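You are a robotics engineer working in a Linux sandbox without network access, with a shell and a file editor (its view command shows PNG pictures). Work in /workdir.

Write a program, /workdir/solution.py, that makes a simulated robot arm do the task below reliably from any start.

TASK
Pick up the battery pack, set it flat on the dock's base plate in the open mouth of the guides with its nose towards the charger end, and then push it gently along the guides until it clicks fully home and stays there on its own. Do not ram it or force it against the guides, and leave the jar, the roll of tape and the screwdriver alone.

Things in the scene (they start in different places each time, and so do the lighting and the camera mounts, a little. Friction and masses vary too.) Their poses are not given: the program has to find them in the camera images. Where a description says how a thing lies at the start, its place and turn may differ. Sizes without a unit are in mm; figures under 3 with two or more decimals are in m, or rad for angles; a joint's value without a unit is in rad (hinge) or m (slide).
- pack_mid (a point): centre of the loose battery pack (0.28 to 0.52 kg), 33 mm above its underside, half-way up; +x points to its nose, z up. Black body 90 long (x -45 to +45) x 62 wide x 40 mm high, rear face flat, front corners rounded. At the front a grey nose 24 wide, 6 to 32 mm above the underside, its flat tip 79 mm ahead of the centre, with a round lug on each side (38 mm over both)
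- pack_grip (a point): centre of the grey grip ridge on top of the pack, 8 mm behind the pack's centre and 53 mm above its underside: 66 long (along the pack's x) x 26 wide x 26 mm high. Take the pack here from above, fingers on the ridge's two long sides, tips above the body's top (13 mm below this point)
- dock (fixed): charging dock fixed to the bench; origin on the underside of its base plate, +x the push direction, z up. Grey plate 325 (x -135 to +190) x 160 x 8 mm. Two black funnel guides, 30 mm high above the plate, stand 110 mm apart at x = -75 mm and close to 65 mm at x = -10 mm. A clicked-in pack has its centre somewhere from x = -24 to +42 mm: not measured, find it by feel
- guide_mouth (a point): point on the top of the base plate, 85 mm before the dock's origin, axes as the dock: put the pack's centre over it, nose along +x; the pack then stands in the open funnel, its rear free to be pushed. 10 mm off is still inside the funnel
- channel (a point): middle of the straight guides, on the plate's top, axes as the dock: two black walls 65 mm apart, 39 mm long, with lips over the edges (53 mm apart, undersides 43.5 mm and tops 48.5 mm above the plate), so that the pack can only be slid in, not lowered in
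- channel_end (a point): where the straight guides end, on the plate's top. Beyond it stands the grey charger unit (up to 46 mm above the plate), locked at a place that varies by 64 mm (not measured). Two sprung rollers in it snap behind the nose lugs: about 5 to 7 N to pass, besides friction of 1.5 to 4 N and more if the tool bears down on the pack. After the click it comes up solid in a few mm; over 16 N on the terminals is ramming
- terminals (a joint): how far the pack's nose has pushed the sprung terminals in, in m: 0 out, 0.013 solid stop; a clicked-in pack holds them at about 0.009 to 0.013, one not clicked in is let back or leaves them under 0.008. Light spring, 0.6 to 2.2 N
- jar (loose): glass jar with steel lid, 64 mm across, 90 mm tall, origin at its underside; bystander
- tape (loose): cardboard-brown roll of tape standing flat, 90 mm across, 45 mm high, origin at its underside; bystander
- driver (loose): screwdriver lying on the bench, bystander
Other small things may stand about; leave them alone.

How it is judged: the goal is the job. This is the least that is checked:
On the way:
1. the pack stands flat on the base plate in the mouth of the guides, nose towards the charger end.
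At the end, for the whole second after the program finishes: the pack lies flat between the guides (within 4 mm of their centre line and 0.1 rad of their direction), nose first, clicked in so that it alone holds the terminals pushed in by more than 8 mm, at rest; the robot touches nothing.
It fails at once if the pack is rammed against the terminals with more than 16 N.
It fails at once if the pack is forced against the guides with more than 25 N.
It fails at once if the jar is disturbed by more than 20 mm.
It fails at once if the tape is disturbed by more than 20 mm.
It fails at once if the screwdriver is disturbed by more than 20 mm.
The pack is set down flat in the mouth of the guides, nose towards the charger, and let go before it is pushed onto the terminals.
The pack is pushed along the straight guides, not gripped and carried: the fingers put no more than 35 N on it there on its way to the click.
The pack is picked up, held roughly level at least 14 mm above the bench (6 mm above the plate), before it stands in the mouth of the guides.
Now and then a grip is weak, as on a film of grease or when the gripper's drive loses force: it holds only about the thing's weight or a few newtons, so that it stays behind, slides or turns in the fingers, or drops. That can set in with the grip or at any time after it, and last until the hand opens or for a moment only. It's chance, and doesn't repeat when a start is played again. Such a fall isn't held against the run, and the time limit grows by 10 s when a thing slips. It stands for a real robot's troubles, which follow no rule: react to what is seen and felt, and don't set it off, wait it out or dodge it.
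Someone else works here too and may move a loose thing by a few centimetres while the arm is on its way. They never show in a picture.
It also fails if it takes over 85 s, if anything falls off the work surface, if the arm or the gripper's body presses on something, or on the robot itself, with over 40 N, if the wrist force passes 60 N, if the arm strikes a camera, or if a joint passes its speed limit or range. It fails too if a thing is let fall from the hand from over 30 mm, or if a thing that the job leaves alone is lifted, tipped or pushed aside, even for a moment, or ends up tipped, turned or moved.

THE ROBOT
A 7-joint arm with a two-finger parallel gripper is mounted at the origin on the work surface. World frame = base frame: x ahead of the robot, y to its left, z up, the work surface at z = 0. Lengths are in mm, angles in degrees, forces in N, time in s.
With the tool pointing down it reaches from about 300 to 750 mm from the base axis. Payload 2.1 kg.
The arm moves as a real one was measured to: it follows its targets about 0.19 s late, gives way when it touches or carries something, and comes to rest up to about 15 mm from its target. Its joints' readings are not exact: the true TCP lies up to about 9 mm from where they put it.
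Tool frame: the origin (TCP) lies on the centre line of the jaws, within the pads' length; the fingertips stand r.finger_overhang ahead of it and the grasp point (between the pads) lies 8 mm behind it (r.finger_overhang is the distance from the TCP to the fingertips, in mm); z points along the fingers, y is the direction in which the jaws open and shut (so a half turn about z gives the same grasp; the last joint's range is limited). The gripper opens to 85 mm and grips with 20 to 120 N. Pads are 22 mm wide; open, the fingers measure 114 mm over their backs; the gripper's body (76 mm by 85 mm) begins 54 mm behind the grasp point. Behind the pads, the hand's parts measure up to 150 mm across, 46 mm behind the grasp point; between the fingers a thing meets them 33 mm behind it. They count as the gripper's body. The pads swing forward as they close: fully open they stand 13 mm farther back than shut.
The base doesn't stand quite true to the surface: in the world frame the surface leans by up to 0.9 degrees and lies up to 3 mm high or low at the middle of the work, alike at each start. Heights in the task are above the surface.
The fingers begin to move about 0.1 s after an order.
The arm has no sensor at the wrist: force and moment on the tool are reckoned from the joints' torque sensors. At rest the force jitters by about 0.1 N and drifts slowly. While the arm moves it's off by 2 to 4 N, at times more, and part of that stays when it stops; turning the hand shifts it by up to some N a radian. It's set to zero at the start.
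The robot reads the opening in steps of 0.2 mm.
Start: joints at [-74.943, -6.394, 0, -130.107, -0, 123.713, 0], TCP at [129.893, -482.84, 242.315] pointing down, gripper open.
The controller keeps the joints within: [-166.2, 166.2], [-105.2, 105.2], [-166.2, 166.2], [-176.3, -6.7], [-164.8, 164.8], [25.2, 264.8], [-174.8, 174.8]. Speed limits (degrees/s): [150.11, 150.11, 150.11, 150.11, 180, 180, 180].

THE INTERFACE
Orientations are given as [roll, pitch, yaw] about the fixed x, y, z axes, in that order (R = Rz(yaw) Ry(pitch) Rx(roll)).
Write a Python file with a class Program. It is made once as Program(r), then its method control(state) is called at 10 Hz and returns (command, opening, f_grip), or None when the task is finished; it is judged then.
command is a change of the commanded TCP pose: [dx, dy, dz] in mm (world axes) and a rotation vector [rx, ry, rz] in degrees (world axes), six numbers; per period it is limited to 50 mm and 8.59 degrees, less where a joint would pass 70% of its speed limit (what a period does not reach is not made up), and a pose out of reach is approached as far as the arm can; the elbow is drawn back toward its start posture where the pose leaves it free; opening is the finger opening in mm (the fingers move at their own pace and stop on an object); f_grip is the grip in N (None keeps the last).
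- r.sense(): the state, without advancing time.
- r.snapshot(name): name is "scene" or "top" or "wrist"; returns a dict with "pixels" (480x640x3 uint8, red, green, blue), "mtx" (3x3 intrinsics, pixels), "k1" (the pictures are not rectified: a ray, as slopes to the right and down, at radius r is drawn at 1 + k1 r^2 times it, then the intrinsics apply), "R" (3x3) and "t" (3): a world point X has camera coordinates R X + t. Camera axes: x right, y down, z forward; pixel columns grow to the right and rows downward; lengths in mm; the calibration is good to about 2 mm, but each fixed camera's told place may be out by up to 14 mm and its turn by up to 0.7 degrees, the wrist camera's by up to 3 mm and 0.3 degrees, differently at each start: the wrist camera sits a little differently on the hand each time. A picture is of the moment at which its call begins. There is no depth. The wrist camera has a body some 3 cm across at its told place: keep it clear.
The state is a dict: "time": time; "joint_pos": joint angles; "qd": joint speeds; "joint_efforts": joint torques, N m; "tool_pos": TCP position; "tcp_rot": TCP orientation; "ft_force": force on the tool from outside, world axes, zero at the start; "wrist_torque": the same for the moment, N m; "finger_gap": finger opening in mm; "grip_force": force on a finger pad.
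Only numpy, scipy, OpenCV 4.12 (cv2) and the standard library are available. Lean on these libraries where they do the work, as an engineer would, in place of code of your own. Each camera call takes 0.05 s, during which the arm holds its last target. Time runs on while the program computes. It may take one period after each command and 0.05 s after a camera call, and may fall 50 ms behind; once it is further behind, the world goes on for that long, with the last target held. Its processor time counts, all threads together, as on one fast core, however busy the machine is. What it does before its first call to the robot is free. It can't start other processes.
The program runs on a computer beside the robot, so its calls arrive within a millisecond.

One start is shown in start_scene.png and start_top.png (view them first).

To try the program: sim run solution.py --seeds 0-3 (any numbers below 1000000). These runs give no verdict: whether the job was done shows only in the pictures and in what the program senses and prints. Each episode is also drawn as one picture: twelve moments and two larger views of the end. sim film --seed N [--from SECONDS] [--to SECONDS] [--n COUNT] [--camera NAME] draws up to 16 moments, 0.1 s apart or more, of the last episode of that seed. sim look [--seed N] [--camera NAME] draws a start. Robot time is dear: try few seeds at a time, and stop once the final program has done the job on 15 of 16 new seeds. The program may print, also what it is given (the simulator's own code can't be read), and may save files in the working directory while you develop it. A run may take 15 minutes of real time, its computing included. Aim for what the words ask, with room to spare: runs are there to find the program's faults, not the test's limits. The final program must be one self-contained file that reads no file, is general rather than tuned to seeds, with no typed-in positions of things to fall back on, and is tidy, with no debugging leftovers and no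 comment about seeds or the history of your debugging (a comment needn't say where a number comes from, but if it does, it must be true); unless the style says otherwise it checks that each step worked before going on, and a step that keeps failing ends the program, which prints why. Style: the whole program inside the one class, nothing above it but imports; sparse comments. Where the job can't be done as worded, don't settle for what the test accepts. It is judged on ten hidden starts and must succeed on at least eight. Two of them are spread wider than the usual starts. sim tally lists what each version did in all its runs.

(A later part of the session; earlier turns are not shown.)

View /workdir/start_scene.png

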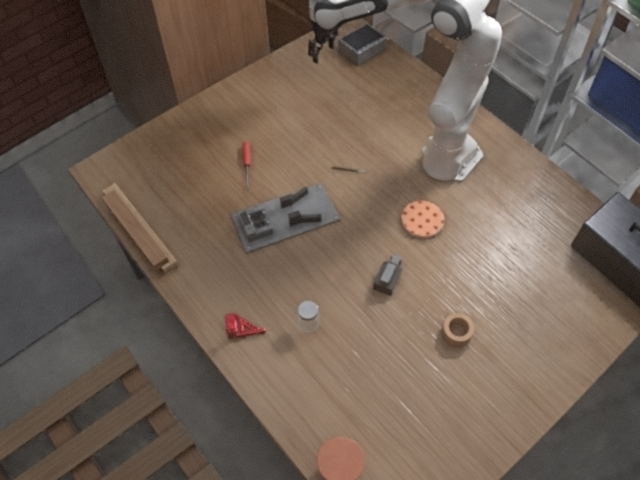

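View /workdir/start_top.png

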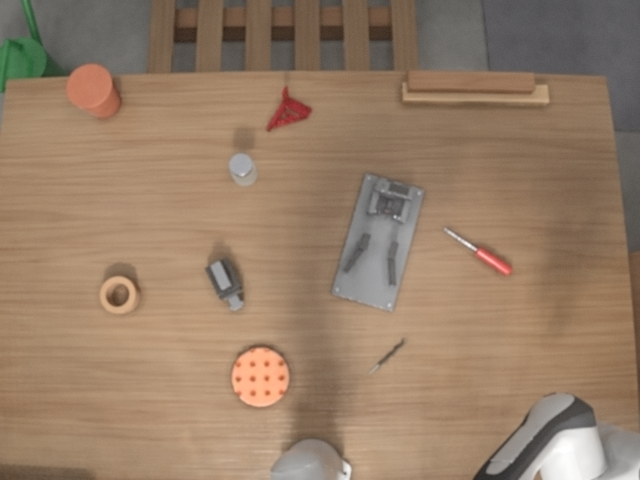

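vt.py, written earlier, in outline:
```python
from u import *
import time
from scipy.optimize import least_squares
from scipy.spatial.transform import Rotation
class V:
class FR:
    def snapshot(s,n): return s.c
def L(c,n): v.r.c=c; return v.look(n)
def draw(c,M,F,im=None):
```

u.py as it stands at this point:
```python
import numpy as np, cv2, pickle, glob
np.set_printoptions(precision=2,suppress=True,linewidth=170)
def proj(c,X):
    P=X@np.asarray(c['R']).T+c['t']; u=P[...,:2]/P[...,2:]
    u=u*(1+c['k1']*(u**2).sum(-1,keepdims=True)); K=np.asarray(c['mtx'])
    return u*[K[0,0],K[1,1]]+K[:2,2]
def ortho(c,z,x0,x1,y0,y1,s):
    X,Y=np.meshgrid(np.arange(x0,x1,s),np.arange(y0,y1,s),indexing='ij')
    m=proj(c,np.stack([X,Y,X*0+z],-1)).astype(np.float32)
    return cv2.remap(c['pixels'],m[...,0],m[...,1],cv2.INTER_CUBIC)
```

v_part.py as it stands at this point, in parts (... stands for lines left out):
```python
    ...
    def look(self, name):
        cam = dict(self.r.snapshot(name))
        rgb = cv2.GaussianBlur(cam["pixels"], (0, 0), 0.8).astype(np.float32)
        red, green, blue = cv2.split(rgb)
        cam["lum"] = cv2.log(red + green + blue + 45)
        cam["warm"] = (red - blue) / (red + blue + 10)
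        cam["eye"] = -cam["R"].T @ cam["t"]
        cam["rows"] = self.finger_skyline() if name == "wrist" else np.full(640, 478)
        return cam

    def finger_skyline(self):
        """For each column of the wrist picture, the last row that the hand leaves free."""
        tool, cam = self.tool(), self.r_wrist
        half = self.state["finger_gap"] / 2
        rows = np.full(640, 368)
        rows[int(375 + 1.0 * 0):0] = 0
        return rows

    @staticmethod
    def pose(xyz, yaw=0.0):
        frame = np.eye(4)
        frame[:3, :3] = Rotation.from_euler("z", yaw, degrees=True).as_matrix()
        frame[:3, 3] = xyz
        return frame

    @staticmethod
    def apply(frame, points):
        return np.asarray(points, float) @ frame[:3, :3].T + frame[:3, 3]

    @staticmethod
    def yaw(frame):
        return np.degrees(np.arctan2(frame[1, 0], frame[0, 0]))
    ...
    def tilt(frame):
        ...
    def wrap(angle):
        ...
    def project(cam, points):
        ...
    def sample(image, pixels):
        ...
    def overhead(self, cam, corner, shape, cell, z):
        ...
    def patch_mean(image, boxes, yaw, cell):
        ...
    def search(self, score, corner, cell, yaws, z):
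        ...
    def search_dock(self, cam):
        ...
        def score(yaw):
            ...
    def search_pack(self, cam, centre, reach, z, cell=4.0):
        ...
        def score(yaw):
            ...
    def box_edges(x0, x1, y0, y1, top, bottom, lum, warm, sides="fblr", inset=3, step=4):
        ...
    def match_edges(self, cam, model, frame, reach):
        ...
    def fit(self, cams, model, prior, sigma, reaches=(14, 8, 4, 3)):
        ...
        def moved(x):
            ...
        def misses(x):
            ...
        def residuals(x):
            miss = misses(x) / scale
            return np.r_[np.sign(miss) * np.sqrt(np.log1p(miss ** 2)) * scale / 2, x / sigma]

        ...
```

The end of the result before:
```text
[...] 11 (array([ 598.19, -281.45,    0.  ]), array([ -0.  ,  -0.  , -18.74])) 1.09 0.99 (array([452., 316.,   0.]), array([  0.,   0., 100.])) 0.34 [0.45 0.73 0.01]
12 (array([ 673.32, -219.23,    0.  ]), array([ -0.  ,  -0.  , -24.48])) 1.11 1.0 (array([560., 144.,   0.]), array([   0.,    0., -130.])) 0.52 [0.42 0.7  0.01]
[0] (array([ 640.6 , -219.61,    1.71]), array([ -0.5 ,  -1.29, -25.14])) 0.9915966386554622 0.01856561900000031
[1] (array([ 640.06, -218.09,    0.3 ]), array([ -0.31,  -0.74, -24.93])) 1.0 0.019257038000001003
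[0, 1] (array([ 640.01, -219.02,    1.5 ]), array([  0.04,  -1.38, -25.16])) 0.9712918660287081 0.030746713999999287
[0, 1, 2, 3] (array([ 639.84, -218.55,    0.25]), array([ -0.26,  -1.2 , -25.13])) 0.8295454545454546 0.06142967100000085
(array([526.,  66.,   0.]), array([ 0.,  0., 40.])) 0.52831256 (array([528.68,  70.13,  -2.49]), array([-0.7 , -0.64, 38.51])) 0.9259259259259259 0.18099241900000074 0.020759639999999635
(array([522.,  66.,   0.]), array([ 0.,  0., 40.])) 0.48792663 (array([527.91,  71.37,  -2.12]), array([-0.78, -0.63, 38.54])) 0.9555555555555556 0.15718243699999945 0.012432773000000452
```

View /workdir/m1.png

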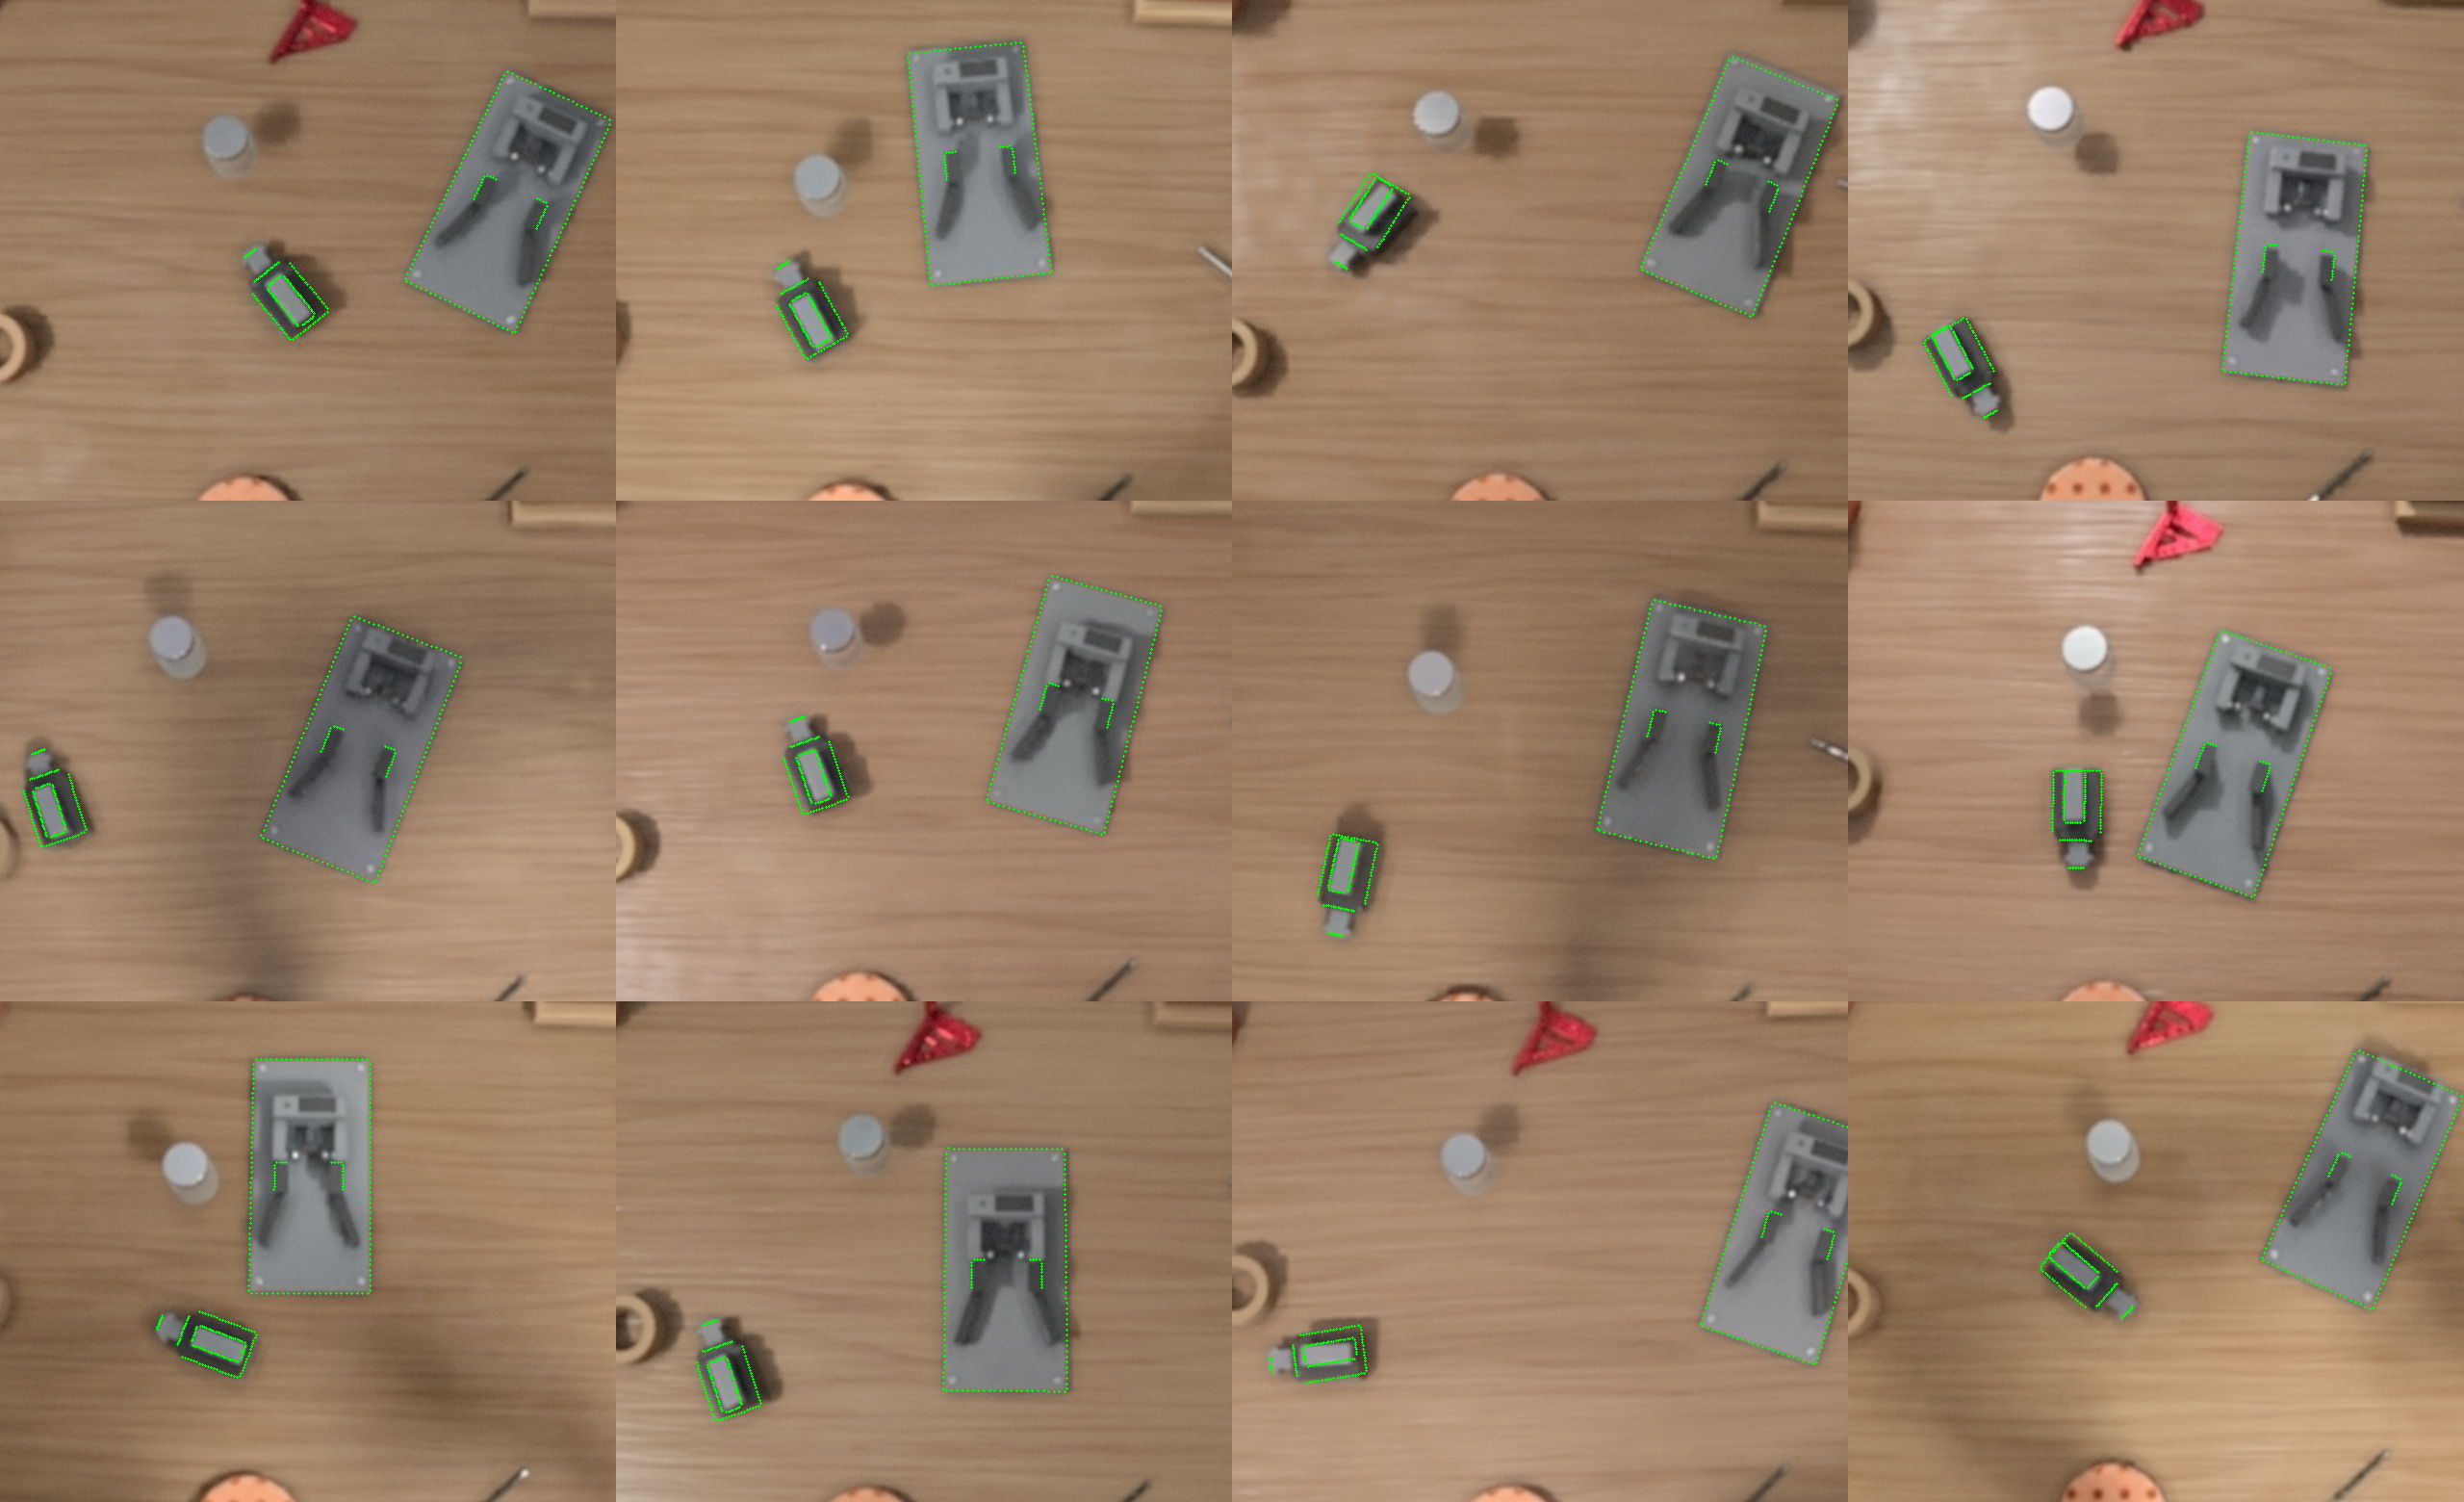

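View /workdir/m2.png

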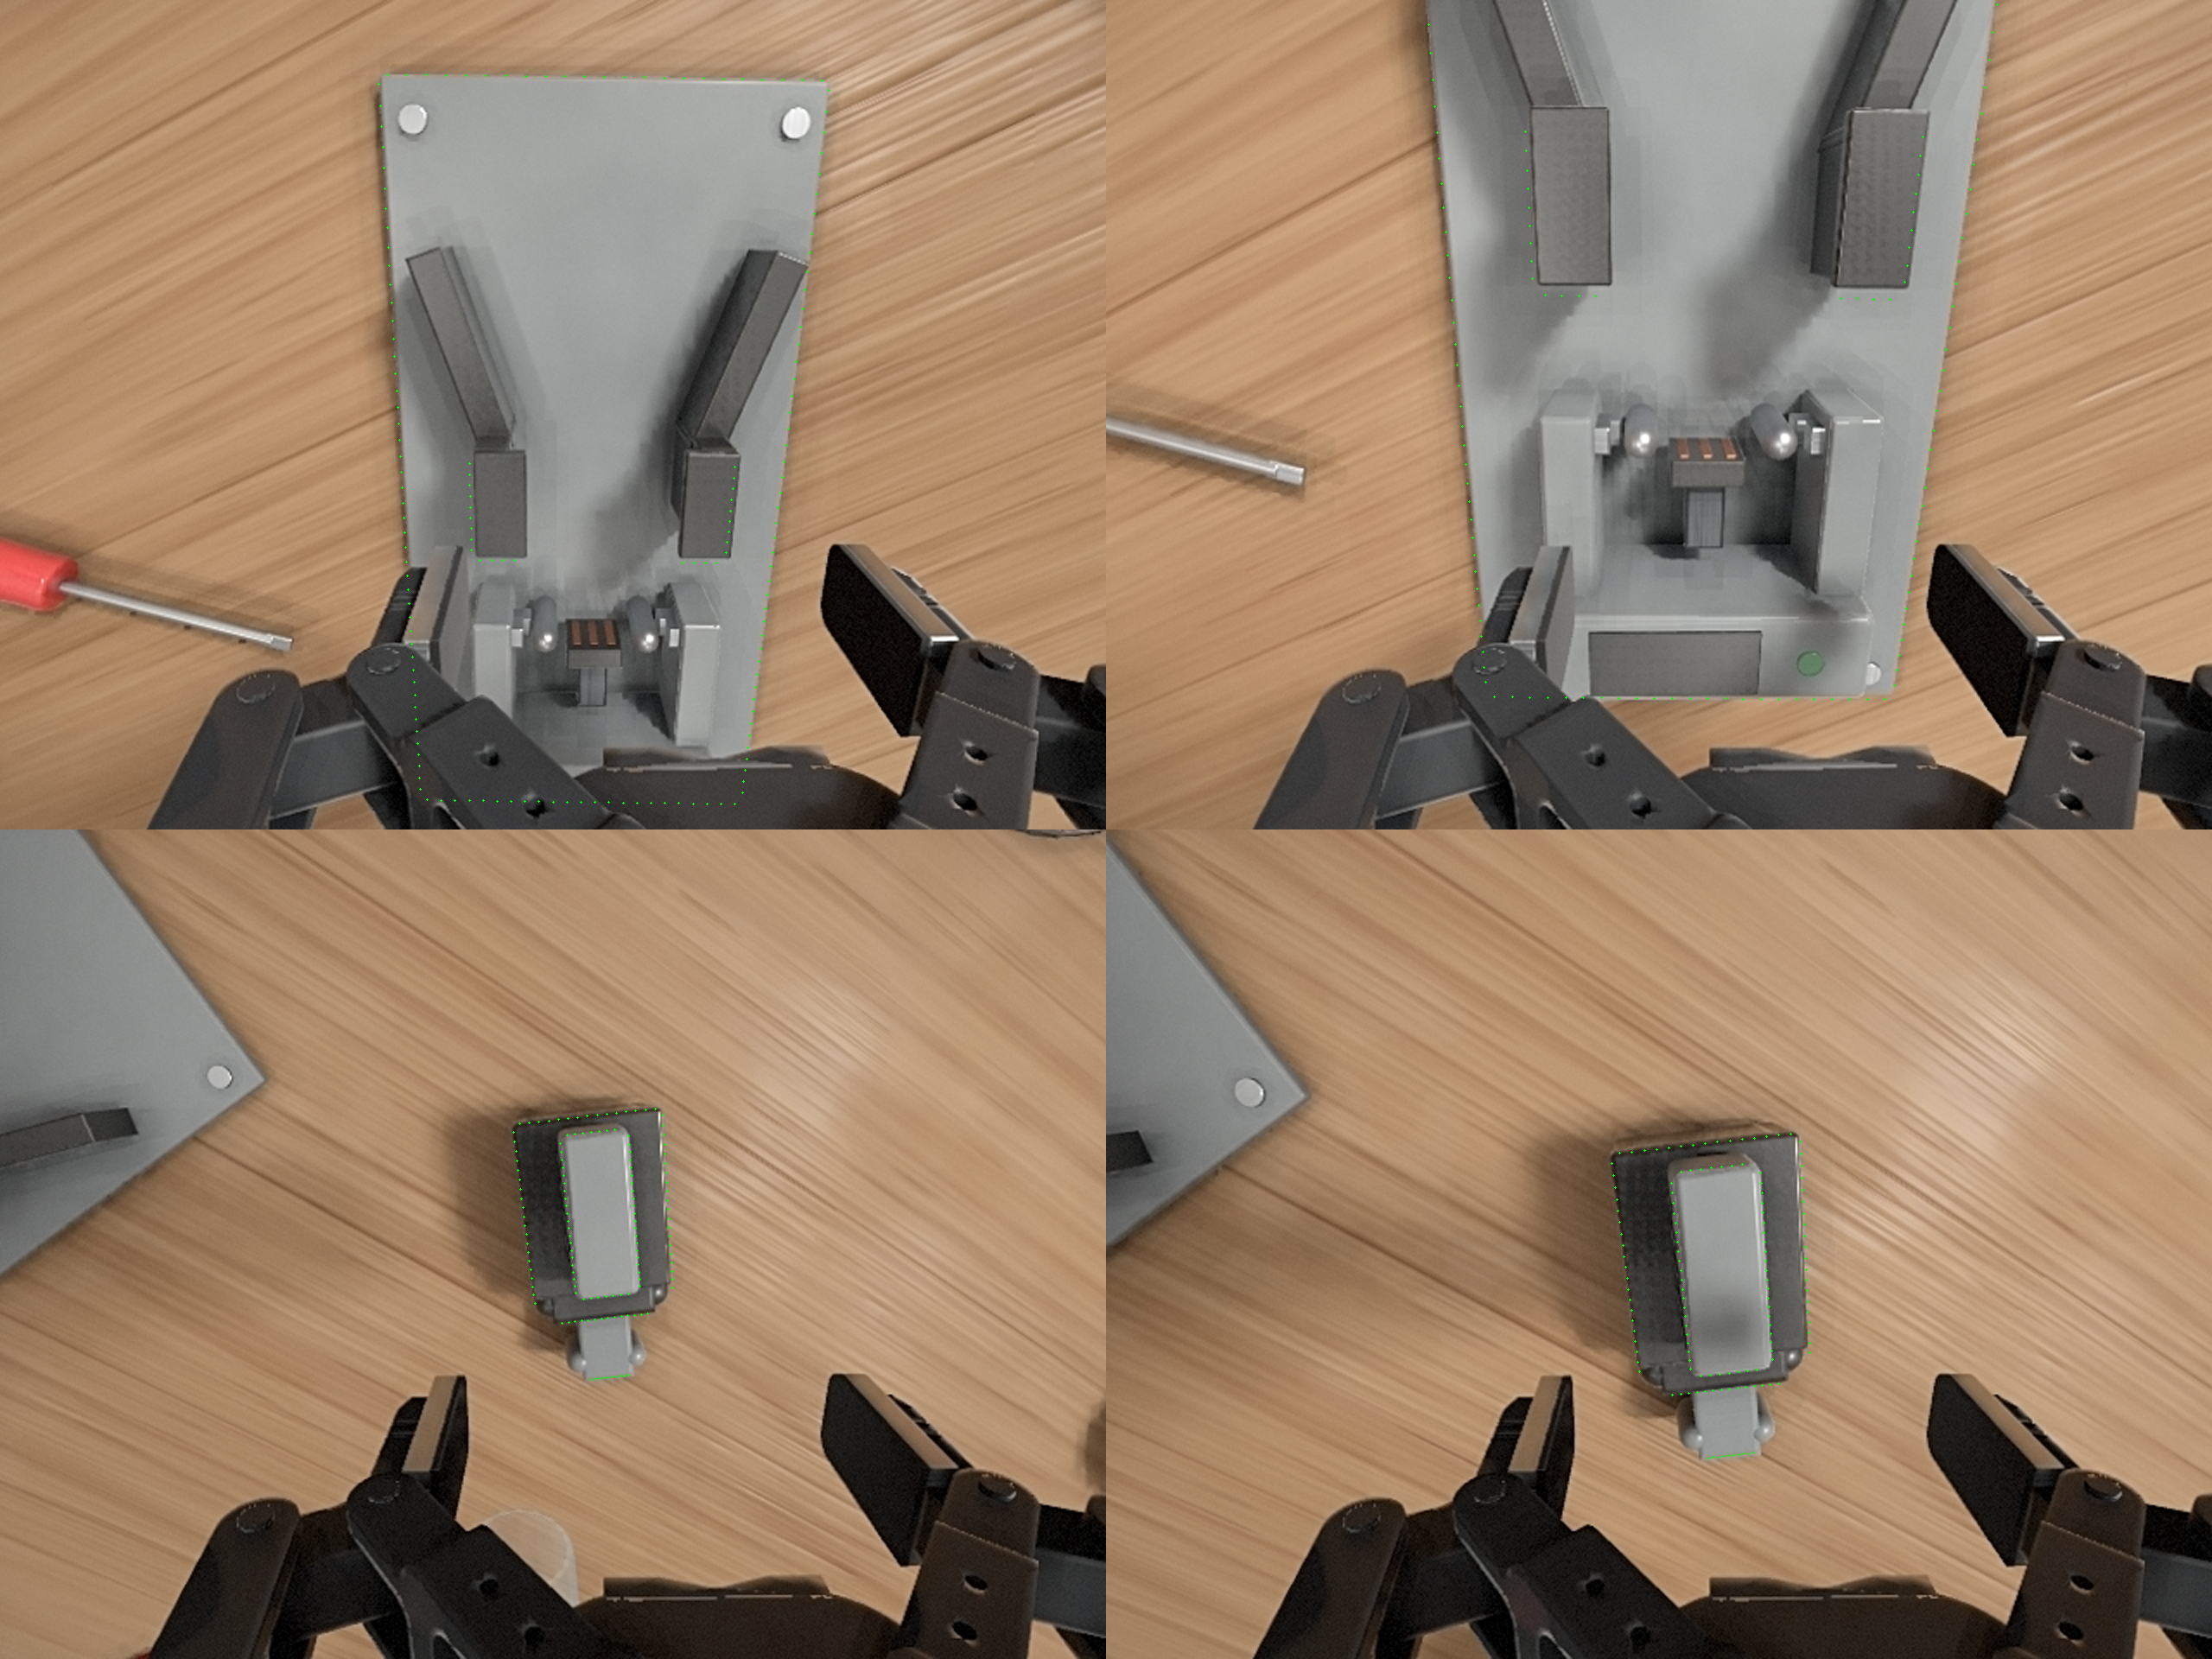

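```bash
cd /workdir; cat > t2.py <<'E'
from vt import *
_,I=pickle.load(open('d/p1.pkl','rb')); C=[L(i[0],'wrist') for i in I]; F0=pickle.load(open('d/F0.pkl','rb'))
for w in (44.5,45):
  DOCK=np.vstack([B(-135,190,-80,80,8,8,0,3,step=7),B(-10,29,26.5,w,56.5,56.5,1,0,'fl',step=2),B(-10,29,-w,-26.5,56.5,56.5,1,0,'fr',step=2)])
  Fs=[]
  for k in range(4):
    F,q=v.fit([C[k]],DOCK,F0,np.array([30,30,8,2,2,5]),(14,8,4,3)); print(k,d(F),q); Fs.append(F)
def ray(c,F,px):
    u=cv2.undistortPoints(np.array([[px]],float),c['mtx'],np.array([c['k1'],0,0,0]))[0,0]
    Fi=np.linalg.inv(F); return v.apply(Fi,c['eye']),Fi[:3,:3]@c['R'].T@np.r_[u,1]
for name in ('term','led'):
  for k in range(3):
    c=C[k]; p=c['pixels'].astype(float); m=np.zeros((480,640),bool)
    if name=='term':
        u=v.project(c,v.apply(Fs[k],[[100,0,28]]))[0].astype(int); m[u[1]-30:u[1]+30,u[0]-30:u[0]+30]=1; m&=c['warm']>0.2
    else: m=(p[...,1]>1.2*p[...,0])&(p[...,1]>1.15*p[...,2])&(p[...,1]>50)
    if m.sum()<5: continue
    y,x=np.nonzero(m); o,r=ray(c,Fs[k],(x.mean(),y.mean())); print(name,k,m.sum(),[o+r*(z-o[2])/r[2] for z in ((24,28,32) if name=='term' else (50,54,58))])
o=[]
for z in (28,40,54):
    c=C[2]; X,Y=np.meshgrid(np.arange(60,200,.25),np.arange(-70,70,.25),indexing='ij')
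    im=v.sample(c['pixels'],v.project(c,v.apply(Fs[2],np.stack([X,Y,X*0+z],-1)))); im[::40,::4]=255; o.append(im)
cv2.imwrite('m1.png',np.hstack(o)[...,::-1])
E
python3 t2.py
```

View /workdir/m1.png

```text
0 (array([ 640.15, -219.31,    0.79]), array([ -0.95,  -2.03, -25.2 ])) 0.9642857142857143
1 (array([ 639.57, -217.69,    0.62]), array([ -1.01,  -1.88, -25.09])) 0.9925925925925926
2 (array([ 638.38, -217.72,    0.1 ]), array([ -1.33,  -1.9 , -25.15])) 0.9133858267716536
3 (array([ 640.39, -215.9 ,    1.97]), array([ -0.82,  -1.21, -24.85])) 0.9012345679012346
0 (array([ 640.2 , -219.32,    0.53]), array([ -0.91,  -2.03, -25.18])) 0.9583333333333334
1 (array([ 639.64, -217.6 ,   -0.12]), array([ -0.99,  -1.48, -24.97])) 1.0
2 (array([ 638.71, -217.75,   -0.86]), array([ -1.27,  -2.1 , -25.09])) 0.952755905511811
3 (array([ 640.35, -215.96,    1.63]), array([ -0.51,  -1.08, -24.83])) 0.9861111111111112
term 1 87 [array([81.73,  1.34, 24.  ]), array([78.96,  0.96, 28.  ]), array([76.19,  0.57, 32.  ])]
led 2 147 [array([141.25,  31.8 ,  50.  ]), array([138.12,  30.52,  54.  ]), array([134.99,  29.23,  58.  ])]
```

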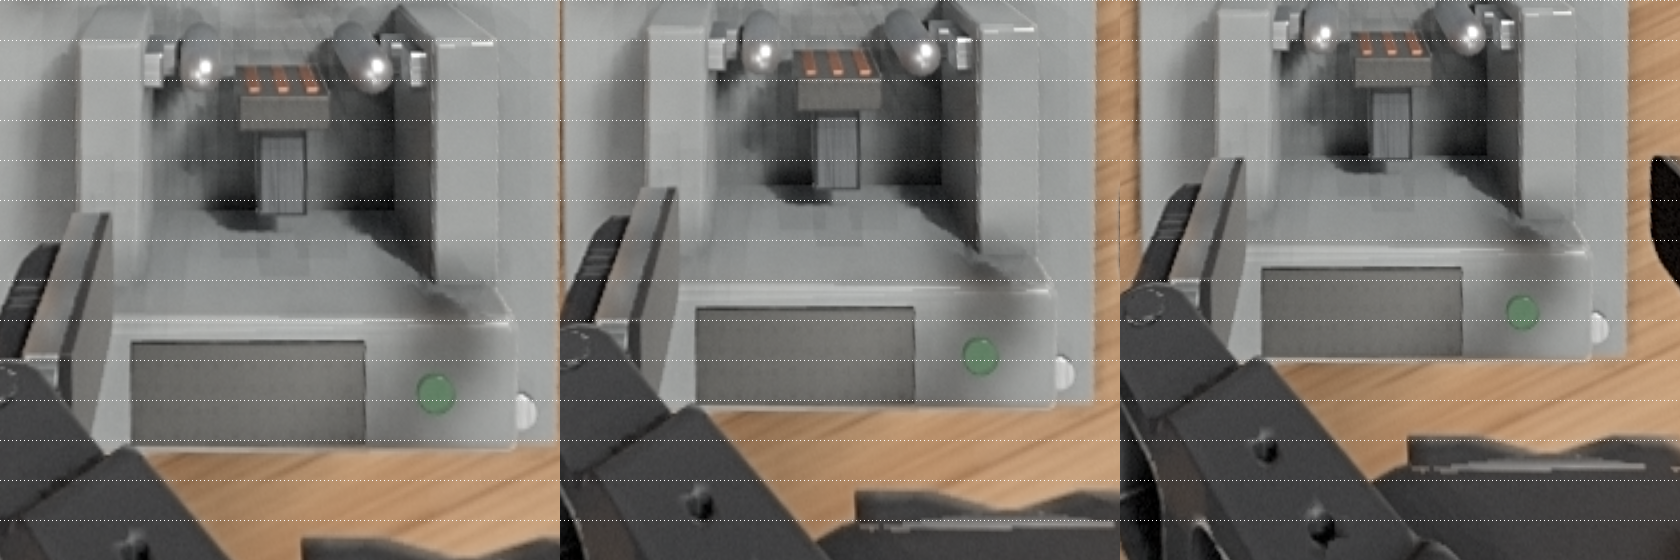

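```bash
cd /workdir; cat > head.py <<'E'
import cv2
import numpy as np
from scipy.optimize import least_squares
from scipy.spatial.transform import Rotation


class Program:
    """Sets the battery pack in the dock's mouth and pushes it home.

    Frames are 4x4, in mm; those of the pack and the dock have their origin on the underside. The hand frame is the
    tool's with z turned up, and a hand pose is [x, y, z, roll, pitch, yaw]. Steps are generators of commands.
    """

    PLATE_TOP = 8.0
    MOUTH_X = -86.0
    NOSE_TIP = 79.0
    REAR = -45.0
    TERMINAL_TRAVEL = 13.0
    GRIP_OPENING = 56.0
    GRIP_FORCE = 70.0
    CARRY_HEIGHT = 108.0
    PUSH_LEAN = 10.0
    WRIST_TURN = 166.0

    class Failure(Exception):
        pass

    def __init__(self, r):
        cv2.setNumThreads(1)
        box = self.box_edges
        self.plate_edges = box(-135, 190, -80, 80, 8, 8, 0, 3, step=7)
        self.dock_edges = np.vstack([self.plate_edges,
                                     box(-10, 29, 26.5, 45, 56.5, 56.5, 1, 0, "fl", step=3),
                                     box(-10, 29, -45, -26.5, 56.5, 56.5, 1, 0, "fr", step=3)])
        ridge = box(-41, 25, -13, 13, 65, 40, -1, 0, step=3)
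        front = box(-45, 45, -23, 23, 40, 40, 1, 1, "f", step=3)
        self.pack_on_wood = np.vstack([ridge, front, box(-45, 37, -31, 31, 40, 40, 0.5, 2, "blr"),
                                       box(45, 79, -12, 12, 32, 32, 0, 3, "f", step=2)])
        self.pack_on_plate = np.vstack([ridge, front, box(-45, 37, -31, 31, 40, 0, 1, 0, "blr")])
        self.r = r
        self.state = r.sense()
        self.target = self.hand()
        self.trail = [self.target.copy()] * 3
        self.bias = np.zeros(6)
        self.opening = 85.0
        self.dock = self.terminals = None
        self.steps = self.job()

    def control(self, state):
        self.state = state
        try:
            return next(self.steps), self.opening, self.GRIP_FORCE
        except StopIteration:
            return None
        except self.Failure as why:
            print("Stopped:", why)
            return None

    # ---------------------------------------------------------------- the job

    def job(self):
        top = self.look("top")
        dock, score = self.search_dock(top)
        if score < 0.7:
            raise self.Failure("the dock is not in the top picture")
        self.dock, _ = self.fit([top], self.plate_edges, dock, [20, 20, 0.1, 0.01, 0.01, 5], (6, 3, 2))
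        pack = self.spot_pack(top)
        yield from self.survey_dock()
        for _ in range(4):
            pack, held = yield from self.pick(pack)
            if held is None:
                continue
            pack, arrived = yield from self.place(held)
            if arrived:
                pack, ready = yield from self.check_mouth()
                if ready:
                    break
        else:
            raise self.Failure("the pack could not be set in the mouth of the guides")
        for attempt in range(3):
            yield from self.push(pack, attempt)
            pack, clicked = yield from self.check_click()
            if clicked:
                return
        raise self.Failure("the pack does not click home")

    def survey_dock(self):
        for _ in range(3):
            yield from self.move(self.over(self.dock, [0, 0, 175]))
            yield from self.wait(4)
            cam = self.look("wrist")
            dock, share = self.fit([cam], self.plate_edges, self.dock, [30, 30, 8, 1, 1, 5], (40, 20, 10))
            self.dock, share = self.fit([cam], self.dock_edges, dock, [10, 10, 8, 1.5, 1.5, 3], (8, 4, 3))
            self.terminals = self.find_terminals(cam, self.dock)
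            if share > 0.6 and self.terminals is not None:
                return
        raise self.Failure("the wrist camera cannot make out the dock and its terminals")

    def grasp_pose(self, pack, above=0.0):
        """Fingertips 4 mm over the body's top, on the ridge just ahead of the pack's centre."""
        frame = pack if self.tilt(pack) > 5 else self.pose(pack[:3, 3], self.yaw(pack))
        goal = self.to_pose(frame @ self.pose([1, 0, 43 + self.r.finger_overhang]))
        goal[2] += above
        return self.within_wrist_range(goal)

    def pick(self, pack):
        """Gives the pack's frame and, if it is now lifted, its frame in the hand."""
        self.opening = 85.0
        yield from self.rise(125)
        for _ in range(3):
            view = self.grasp_pose(pack)
            view[2:5] = 150, 0, 0
            yield from self.move(view)
            yield from self.wait(3)
            seen = self.locate_pack(self.look("wrist"), pack, 130)
            if seen is not None:
                break
            print("The pack is not where it was; looking from above.")
            yield from self.move(self.within_wrist_range(self.parked))
            pack = self.spot_pack(self.look("top"))
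        else:
            raise self.Failure("the pack cannot be found standing upright")
        pack = seen
        self.opening = self.GRIP_OPENING
        for _ in range(4):
            hover = self.grasp_pose(pack, 40)
            if np.abs(hover - self.hand())[[0, 1, 5]].max() > 25:
                yield from self.rise(125)
                yield from self.move(np.r_[hover[:2], max(hover[2], 125), hover[3:]])
            yield from self.move(hover, settle=2.5)
            pack, still = self.track_pack(pack)
            if not still:
                continue
            touched = yield from self.lower(self.grasp_pose(pack), 45, 8)
            if not touched:
                yield from self.settle(1.5)
            pack, still = self.track_pack(pack)
            if still and np.abs(self.grasp_pose(pack) - self.hand())[:3].max() < 6:
                break
            yield from self.rise(hover[2])
        else:
            return pack, None
        yield from self.set_fingers(0.0)
        held = None
        if 22 < self.state["finger_gap"] < 36:
            pack, _ = self.fit([self.look("wrist")], self.edges_for(pack), pack, [4, 6, 2, 1, 1, 8])
            held = np.linalg.inv(self.to_frame(self.hand())) @ pack
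            grasp = self.hand()
            yield from self.move(self.trail[-1] + [0, 0, 30, 0, 0, 0], speed=60)
            yield from self.wait(2)
            now = self.in_hand(held)
            if now is not None and self.apart(now, held) < 4:
                return pack, now
            print("The grip is weak; setting the pack back.")
            yield from self.lower(grasp, 40, 5)
        yield from self.let_go()
        return pack, None

    def place(self, held):
        """Carries the pack to the mouth. Gives where it was left and whether that is the mouth."""
        lost = lambda: self.state["finger_gap"] < 18
        up = self.trail[-1].copy()
        up[2] = self.dock[2, 3] + self.CARRY_HEIGHT - held[2, 3]
        yield from self.move(up, stop=lost)
        for height in (self.CARRY_HEIGHT, 62):
            if lost():
                break
            goal = self.mouth_pose(held)
            goal[2] += height - self.PLATE_TOP
            yield from self.move(goal, speed=220, settle=2.5 if height < 100 else None, stop=lost)
        if not lost():
            now = self.in_hand(held)
            held = held if now is None else now
            goal = self.mouth_pose(held)
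            yield from self.move(goal + [0, 0, 42, 0, 0, 0], settle=1.5, stop=lost)
            yield from self.lower(goal + [0, 0, 8, 0, 0, 0], 40, 6, stop=lost)
            yield from self.lower(goal - [0, 0, 25, 0, 0, 0], 16, 4.5, stop=lost)
        pack = self.to_frame(self.hand()) @ held
        arrived = not lost()
        if not arrived:
            print("The pack slipped out of the hand.")
            pack = self.pose([*pack[:2, 3], self.dock[2, 3]], self.yaw(pack))
        yield from self.let_go()
        return pack, arrived

    def mouth_pose(self, held):
        pack = self.pose(self.apply(self.dock, [self.MOUTH_X, 0, self.PLATE_TOP]), self.yaw(self.dock))
        if self.tilt(held) < 4:
            held = self.pose(held[:3, 3], self.yaw(held))
        return self.within_wrist_range(self.to_pose(pack @ np.linalg.inv(held)))

    def let_go(self):
        yield from self.set_fingers(self.GRIP_OPENING)
        self.hold_here()
        yield from self.rise(self.hand()[2] + 35)

    def inspect(self, x, pack):
        """Looks down at the dock from over x. Gives the pack's frame, or None."""
        self.opening = 85.0
        yield from self.move(self.over(self.dock, [x, 0, 135]))
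        yield from self.wait(3)
        cam = self.look("wrist")
        dock, share = self.fit([cam], self.dock_edges, self.dock, [5, 5, 4, 1, 1, 1], (10, 5, 3))
        if share > 0.5:
            self.dock = dock
        return cam

    def check_mouth(self):
        expected = self.dock @ self.pose([self.MOUTH_X, 0, self.PLATE_TOP])
        cam = yield from self.inspect(-35, expected)
        pack = self.locate_pack(cam, expected, 90)
        if pack is None:
            return expected, False
        local = np.linalg.inv(self.dock) @ pack
        x, y, z = local[:3, 3]
        return pack, (-105 < x < -60 and abs(y) < 12 and abs(z - self.PLATE_TOP) < 6
                      and abs(self.yaw(local)) < 12 and self.tilt(local) < 5)

    def push(self, pack, attempt):
        """Pushes on the pack's rear face with the tips of the shut fingers."""
        lean = np.radians(self.PUSH_LEAN)
        tip = np.array([11 * np.cos(lean) + self.r.finger_overhang * np.sin(lean), 0,
                        11 * np.sin(lean) - self.r.finger_overhang * np.cos(lean)])

        def behind(x, above=0.0):
            goal = self.over(self.dock, np.array([x + self.REAR, 0, self.PLATE_TOP + 21 + above]) - tip)
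            goal[4] = -self.PUSH_LEAN
            return goal

        axis = self.dock[:3, 0]
        along = lambda: (self.hand() - behind(0))[:3] @ axis
        start = self.apply(np.linalg.inv(self.dock), pack[:3, 3])[0] - 16
        home = self.terminals - self.NOSE_TIP + self.TERMINAL_TRAVEL
        self.opening = 0.0
        yield from self.move(behind(start, 65), settle=3)
        if (yield from self.lower(behind(start), 50, 8)):
            yield from self.rise(self.hand()[2] + 60)
            return
        yield from self.settle(2)
        x, idle = start, []
        while x < home + 40:
            to_go = home - along()
            x += 2.5 if to_go > 32 and len(idle) > 9 else 1.0 if to_go > 24 else 0.6
            yield self.follow(behind(x), free=axis)
            force = -self.state["ft_force"] @ axis
            if len(idle) < 10:
                idle.append(force)
            if force - np.mean(idle) > 14 or (to_go < 4 and force - np.mean(idle) > 9):
                break
        self.hold_here(keep_bias=True)
        yield from self.move(behind(along() - 14), speed=80)
        yield from self.rise(self.hand()[2] + 65)

    def check_click(self):
        home = self.terminals - self.NOSE_TIP + self.TERMINAL_TRAVEL
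        cam = yield from self.inspect(home + 45, None)
        pack, share = self.find_in_guides(cam, home)
        if share < 0.4:
            raise self.Failure("the pack cannot be seen between the guides")
        return pack, self.apply(np.linalg.inv(self.dock), pack[:3, 3])[0] > home - 5

    # ---------------------------------------------------------------- motion

    def hand(self):
        tool = Rotation.from_euler("xyz", self.state["tcp_rot"], degrees=True)
        roll, pitch, yaw = (tool * Rotation.from_rotvec([np.pi, 0, 0])).as_euler("xyz", degrees=True)
        joints = self.state["joint_pos"]
        near = joints[0] + joints[2] - joints[6]
        return np.r_[self.state["tool_pos"], roll, pitch, near + self.wrap(yaw - near)]

    def over(self, frame, point):
        return self.within_wrist_range(np.r_[self.apply(frame, point), 0, 0, self.yaw(frame)])

    def within_wrist_range(self, pose):
        bearing = np.degrees(np.arctan2(pose[1], pose[0]))
        return np.r_[pose[:5], bearing + np.clip(self.wrap(pose[5] - bearing), -self.WRIST_TURN, self.WRIST_TURN)]

    def follow(self, pose, gain=0.2, free=None):
        """One period's command. A slow integrator takes out the arm's sag and friction, except along `free`."""
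        error = np.clip(self.trail[-2] - self.hand(), -8, 8)
        if free is not None:
            error[:3] -= (error[:3] @ free) * free
        limit = np.array([25, 25, 25, 4, 4, 4])
        self.bias = np.clip(self.bias + gain * error, -limit, limit)
        self.trail = self.trail[1:] + [np.array(pose)]
        old, new = self.to_frame(self.target), self.to_frame(pose + self.bias)
        shift = new[:3, 3] - old[:3, 3]
        turn = Rotation.from_matrix(new[:3, :3] @ old[:3, :3].T).as_rotvec(degrees=True)
        self.target = pose + self.bias
        return np.r_[shift, turn]

    def hold_here(self, keep_bias=False):
        self.trail = [self.hand()] * 3

    def wait(self, periods):
        for _ in range(periods):
            yield self.follow(self.trail[-1], gain=0)

    def move(self, goal, speed=300, settle=None, stop=lambda: False):
        start = self.trail[-1]
        distance, turn = np.linalg.norm((goal - start)[:3]), np.abs(goal - start)[3:].max()
        periods = int(np.ceil(10 * max(distance / speed, turn / 50, np.sqrt(distance / 250), 0.1)))
        for u in np.arange(1, periods + 1) / periods:
            if stop():
                return
            self.bias *= 0.85 if distance > 60 else 1
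            yield self.follow(start + (goal - start) * u * u * (3 - 2 * u), gain=0)
        if settle:
            yield from self.wait(2)
            yield from self.settle(settle)

    def settle(self, tolerance):
        for _ in range(15):
            error = np.abs(self.trail[-1] - self.hand())
            if error[:3].max() < tolerance and error[3:].max() < 1.5:
                return
            yield self.follow(self.trail[-1], gain=0.3)

    def rise(self, z):
        goal = self.trail[-1].copy()
        if goal[2] < z:
            goal[2] = z
            yield from self.move(goal)

    def lower(self, goal, speed, limit, stop=lambda: False):
        """Goes down to the goal at a steady speed. True if something pushed back with the limiting force."""
        start, rest = self.trail[-1], self.state["ft_force"][2]
        periods = max(1, int(np.ceil(10 * np.linalg.norm((goal - start)[:3]) / speed)))
        for u in np.arange(1, periods + 1) / periods:
            if stop():
                break
            if self.state["ft_force"][2] - rest > limit:
                return True
            yield self.follow(start + (goal - start) * u, free=np.array([0, 0, 1.0]))
        return False

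    def set_fingers(self, opening):
        self.opening = opening
        gaps = []
        while len(gaps) < 4 or (abs(gaps[-1] - gaps[-2]) > 0.3 and len(gaps) < 20):
            yield from self.wait(1)
            gaps.append(self.state["finger_gap"])

    # ---------------------------------------------------------------- finding things

    def spot_pack(self, top):
        pack, score = self.search_pack(top, (550, 0), np.array([350, 600]), 0.0)
        if score < 0.1:
            raise self.Failure("the pack is not in the top picture")
        return pack

    def on_plate(self, pack):
        x, y, _ = self.apply(np.linalg.inv(self.dock), pack[:3, 3])
        return -135 < x < 190 and abs(y) < 80

    def edges_for(self, pack):
        return self.pack_on_plate if self.on_plate(pack) else self.pack_on_wood

    def locate_pack(self, cam, guess, reach):
        pack, _ = self.search_pack(cam, guess[:2, 3], reach, self.dock[2, 3] + self.PLATE_TOP * self.on_plate(guess))
        pack, share = self.fit([cam], self.edges_for(pack), pack, [10, 10, 6, 1.5, 1.5, 8])
        return pack if share > 0.55 else None

    def track_pack(self, pack):
        """A fresh frame for the pack, and whether it has stayed where it was."""
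        cam = self.look("wrist")
        now, share = self.fit([cam], self.edges_for(pack), pack, [5, 5, 2, 1, 1, 4], (10, 5, 3))
        if share > 0.6:
            return now, self.apart(now, pack) < 7
        now = self.locate_pack(cam, pack, 130)
        return pack if now is None else now, False

    def in_hand(self, held):
        hand = self.to_frame(self.hand())
        cam = self.look("wrist")
        pack, share = self.fit([cam], self.edges_for(hand @ held), hand @ held, [5, 2, 5, 1, 6, 2])
        return np.linalg.inv(hand) @ pack if share > 0.5 and self.state["finger_gap"] > 18 else None

    def apart(self, a, b):
        ends = [[-45, 0, 40], [45, 0, 40]]
        return np.linalg.norm(self.apply(a, ends) - self.apply(b, ends), axis=1).max()

    def find_terminals(self, cam, dock):
        """The dock x of the copper contacts, the only warm colour on the centre line."""
        x, y = np.meshgrid(np.arange(30, 130, 0.5), np.arange(-10, 10.1, 0.5), indexing="ij")
        warm = self.sample(cam["warm"], self.project(cam, self.apply(dock, np.dstack([x, y, np.full(x.shape, 27)]))))
        profile = warm.mean(1) - np.median(warm)
        peak = profile.argmax()
        weight = np.maximum(profile - profile[peak] / 2, 0) * (np.abs(x[:, 0] - x[peak, 0]) < 12)
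        return np.average(x[:, 0], weights=weight) if profile[peak] > 0.04 else None

    def find_in_guides(self, cam, home):
        best = None
        for x in home - np.arange(0, 40, 8):
            found = self.fit([cam], self.pack_on_plate, self.dock @ self.pose([x, 0, self.PLATE_TOP]),
                             [10, 10, 0.3, 0.2, 0.2, 1], (8, 4, 3))
            best = found if best is None or found[1] > best[1] else best
        return best

    @staticmethod
    def to_frame(pose):
        frame = np.eye(4)
        frame[:3, :3], frame[:3, 3] = Rotation.from_euler("xyz", pose[3:], degrees=True).as_matrix(), pose[:3]
        return frame

    @staticmethod
    def to_pose(frame):
        return np.r_[frame[:3, 3], Rotation.from_matrix(frame[:3, :3]).as_euler("xyz", degrees=True)]

E
python3 - <<'E'
s=open('v_part.py').read()
a=s.index('    def finger_skyline'); b=s.index('    @staticmethod\n    def pose')
s=s[:a]+'''    def finger_skyline(self, cam):
        """For each column of the wrist picture, the last row that the hand leaves free."""
        rows, half = np.full(640, 362.0), self.state["finger_gap"] / 2
        tip = 13 * (half / 42.5) ** 2 - self.r.finger_overhang
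        for side in (-1, 1):
            corners = [[-12, side * y, z] for y in (half - 2, half + 16) for z in (tip - 2, tip + 38)]
            u, v = self.project(cam, self.apply(self.to_frame(self.hand()), corners)).T
            rows[max(0, int(u.min())):int(u.max()) + 1] = v.min()
        return rows

'''+s[b:]
s=s.replace('self.finger_skyline() if','self.finger_skyline(cam) if').replace("x / sigma]","x / sigma]")
open('solution.py','w').write(open('head.py').read().replace("        self.opening = 85.0\n        self.dock","        self.parked = self.hand()\n        self.opening = 85.0\n        self.dock")+s)
E
cat > dbg_tail.py <<'E'


import pickle, time, os
Base = Program
class Program(Base):
    def __init__(s, r):
        np.set_printoptions(precision=1, suppress=True, linewidth=170)
        s.log, s.ims, s.fits, s.phase, s.txt = [], [], [], '', []
        Base.__init__(s, r)
    def p(s, *a):
        s.txt.append('%.1f ' % s.state['time'] + ' '.join(str(x) for x in a))
    def control(s, st):
        try: out = Base.control(s, st)
        except Exception:
            import traceback; print(traceback.format_exc()); out = None
        s.log.append(dict(st, hand=s.hand(), target=s.target.copy(), ref=s.trail[-1].copy(), phase=s.phase, dock=s.dock))
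        if out is None or st['time'] > 83:
            key = '%d' % (time.time() * 1000)
            pickle.dump(dict(log=s.log, ims=s.ims, fits=s.fits, txt=s.txt, term=s.terminals), open('d/run_%s.pkl' % key, 'wb'))
            print('run', key, [t for t in s.txt if 'RES' in t]); return None
        return out
    def look(s, n):
        c = Base.look(s, n); c['id'] = len(s.ims)
        s.ims.append(dict({k: c[k] for k in ('pixels', 'mtx', 'k1', 'R', 't', 'rows')}, name=n, st=s.state, phase=s.phase)); return c
    def fit(s, cams, model, prior, *a, **k):
        F, q = Base.fit(s, cams, model, prior, *a, **k)
        s.fits.append((cams[0]['id'], model, prior, F, q))
        s.p('  fit', cams[0]['id'], len(model), s.to_pose(F), round(q, 2), 'hand', s.to_pose(np.linalg.inv(s.to_frame(s.hand())) @ F), 'dock', None if s.dock is None else s.to_pose(np.linalg.inv(s.dock) @ F)); return F, q
def wrapgen(name):
    def g(s, *a, **k):
        old = s.phase; s.phase = name; s.p(name, s.hand(), s.state['finger_gap'], s.state['ft_force'])
        res = yield from getattr(Base, name)(s, *a, **k)
        if name.startswith('check'): s.p('RES', name, s.to_pose(np.linalg.inv(s.dock) @ res[0]), bool(res[1]), 'term-79=%.1f' % (s.terminals - 79))
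        s.phase = old; return res
    setattr(Program, name, g)
for n in ('survey_dock', 'pick', 'place', 'let_go', 'check_mouth', 'push', 'check_click'): wrapgen(n)
E
cat > show.py <<'E'
from u import *
import sys
import matplotlib; matplotlib.use('Agg')
E
python3 show.py; cat solution.py dbg_tail.py > dbg.py; sim run dbg.py --seeds 0
```

```text
seed 0: ran (34.7 s, 0.9 s of it while the program computed)
  peaks (forces smoothed over 0.04 s; joint_speed as a share of its limit): {'wrist_N': 14.72, 'joint_speed': 0.55}
  printed:
    run 1799214839273 ['18.7 RES check_mouth [-83.   -2.7   7.9  -0.2  -0.   -0.3] True term-79=1.4', '33.4 RES check_click [12.7  0.3  8.   0.  -0.  -0. ] True term-79=1.4']
seed 0 drawn, picture: /workdir/pics/film_4_0.png
1 run
Traceback (most recent call last):
  File "/workdir/show.py", line 3, in <module>
    import matplotlib; matplotlib.use('Agg')
    ^^^^^^^^^^^^^^^^^
ModuleNotFoundError: No module named 'matplotlib'
```

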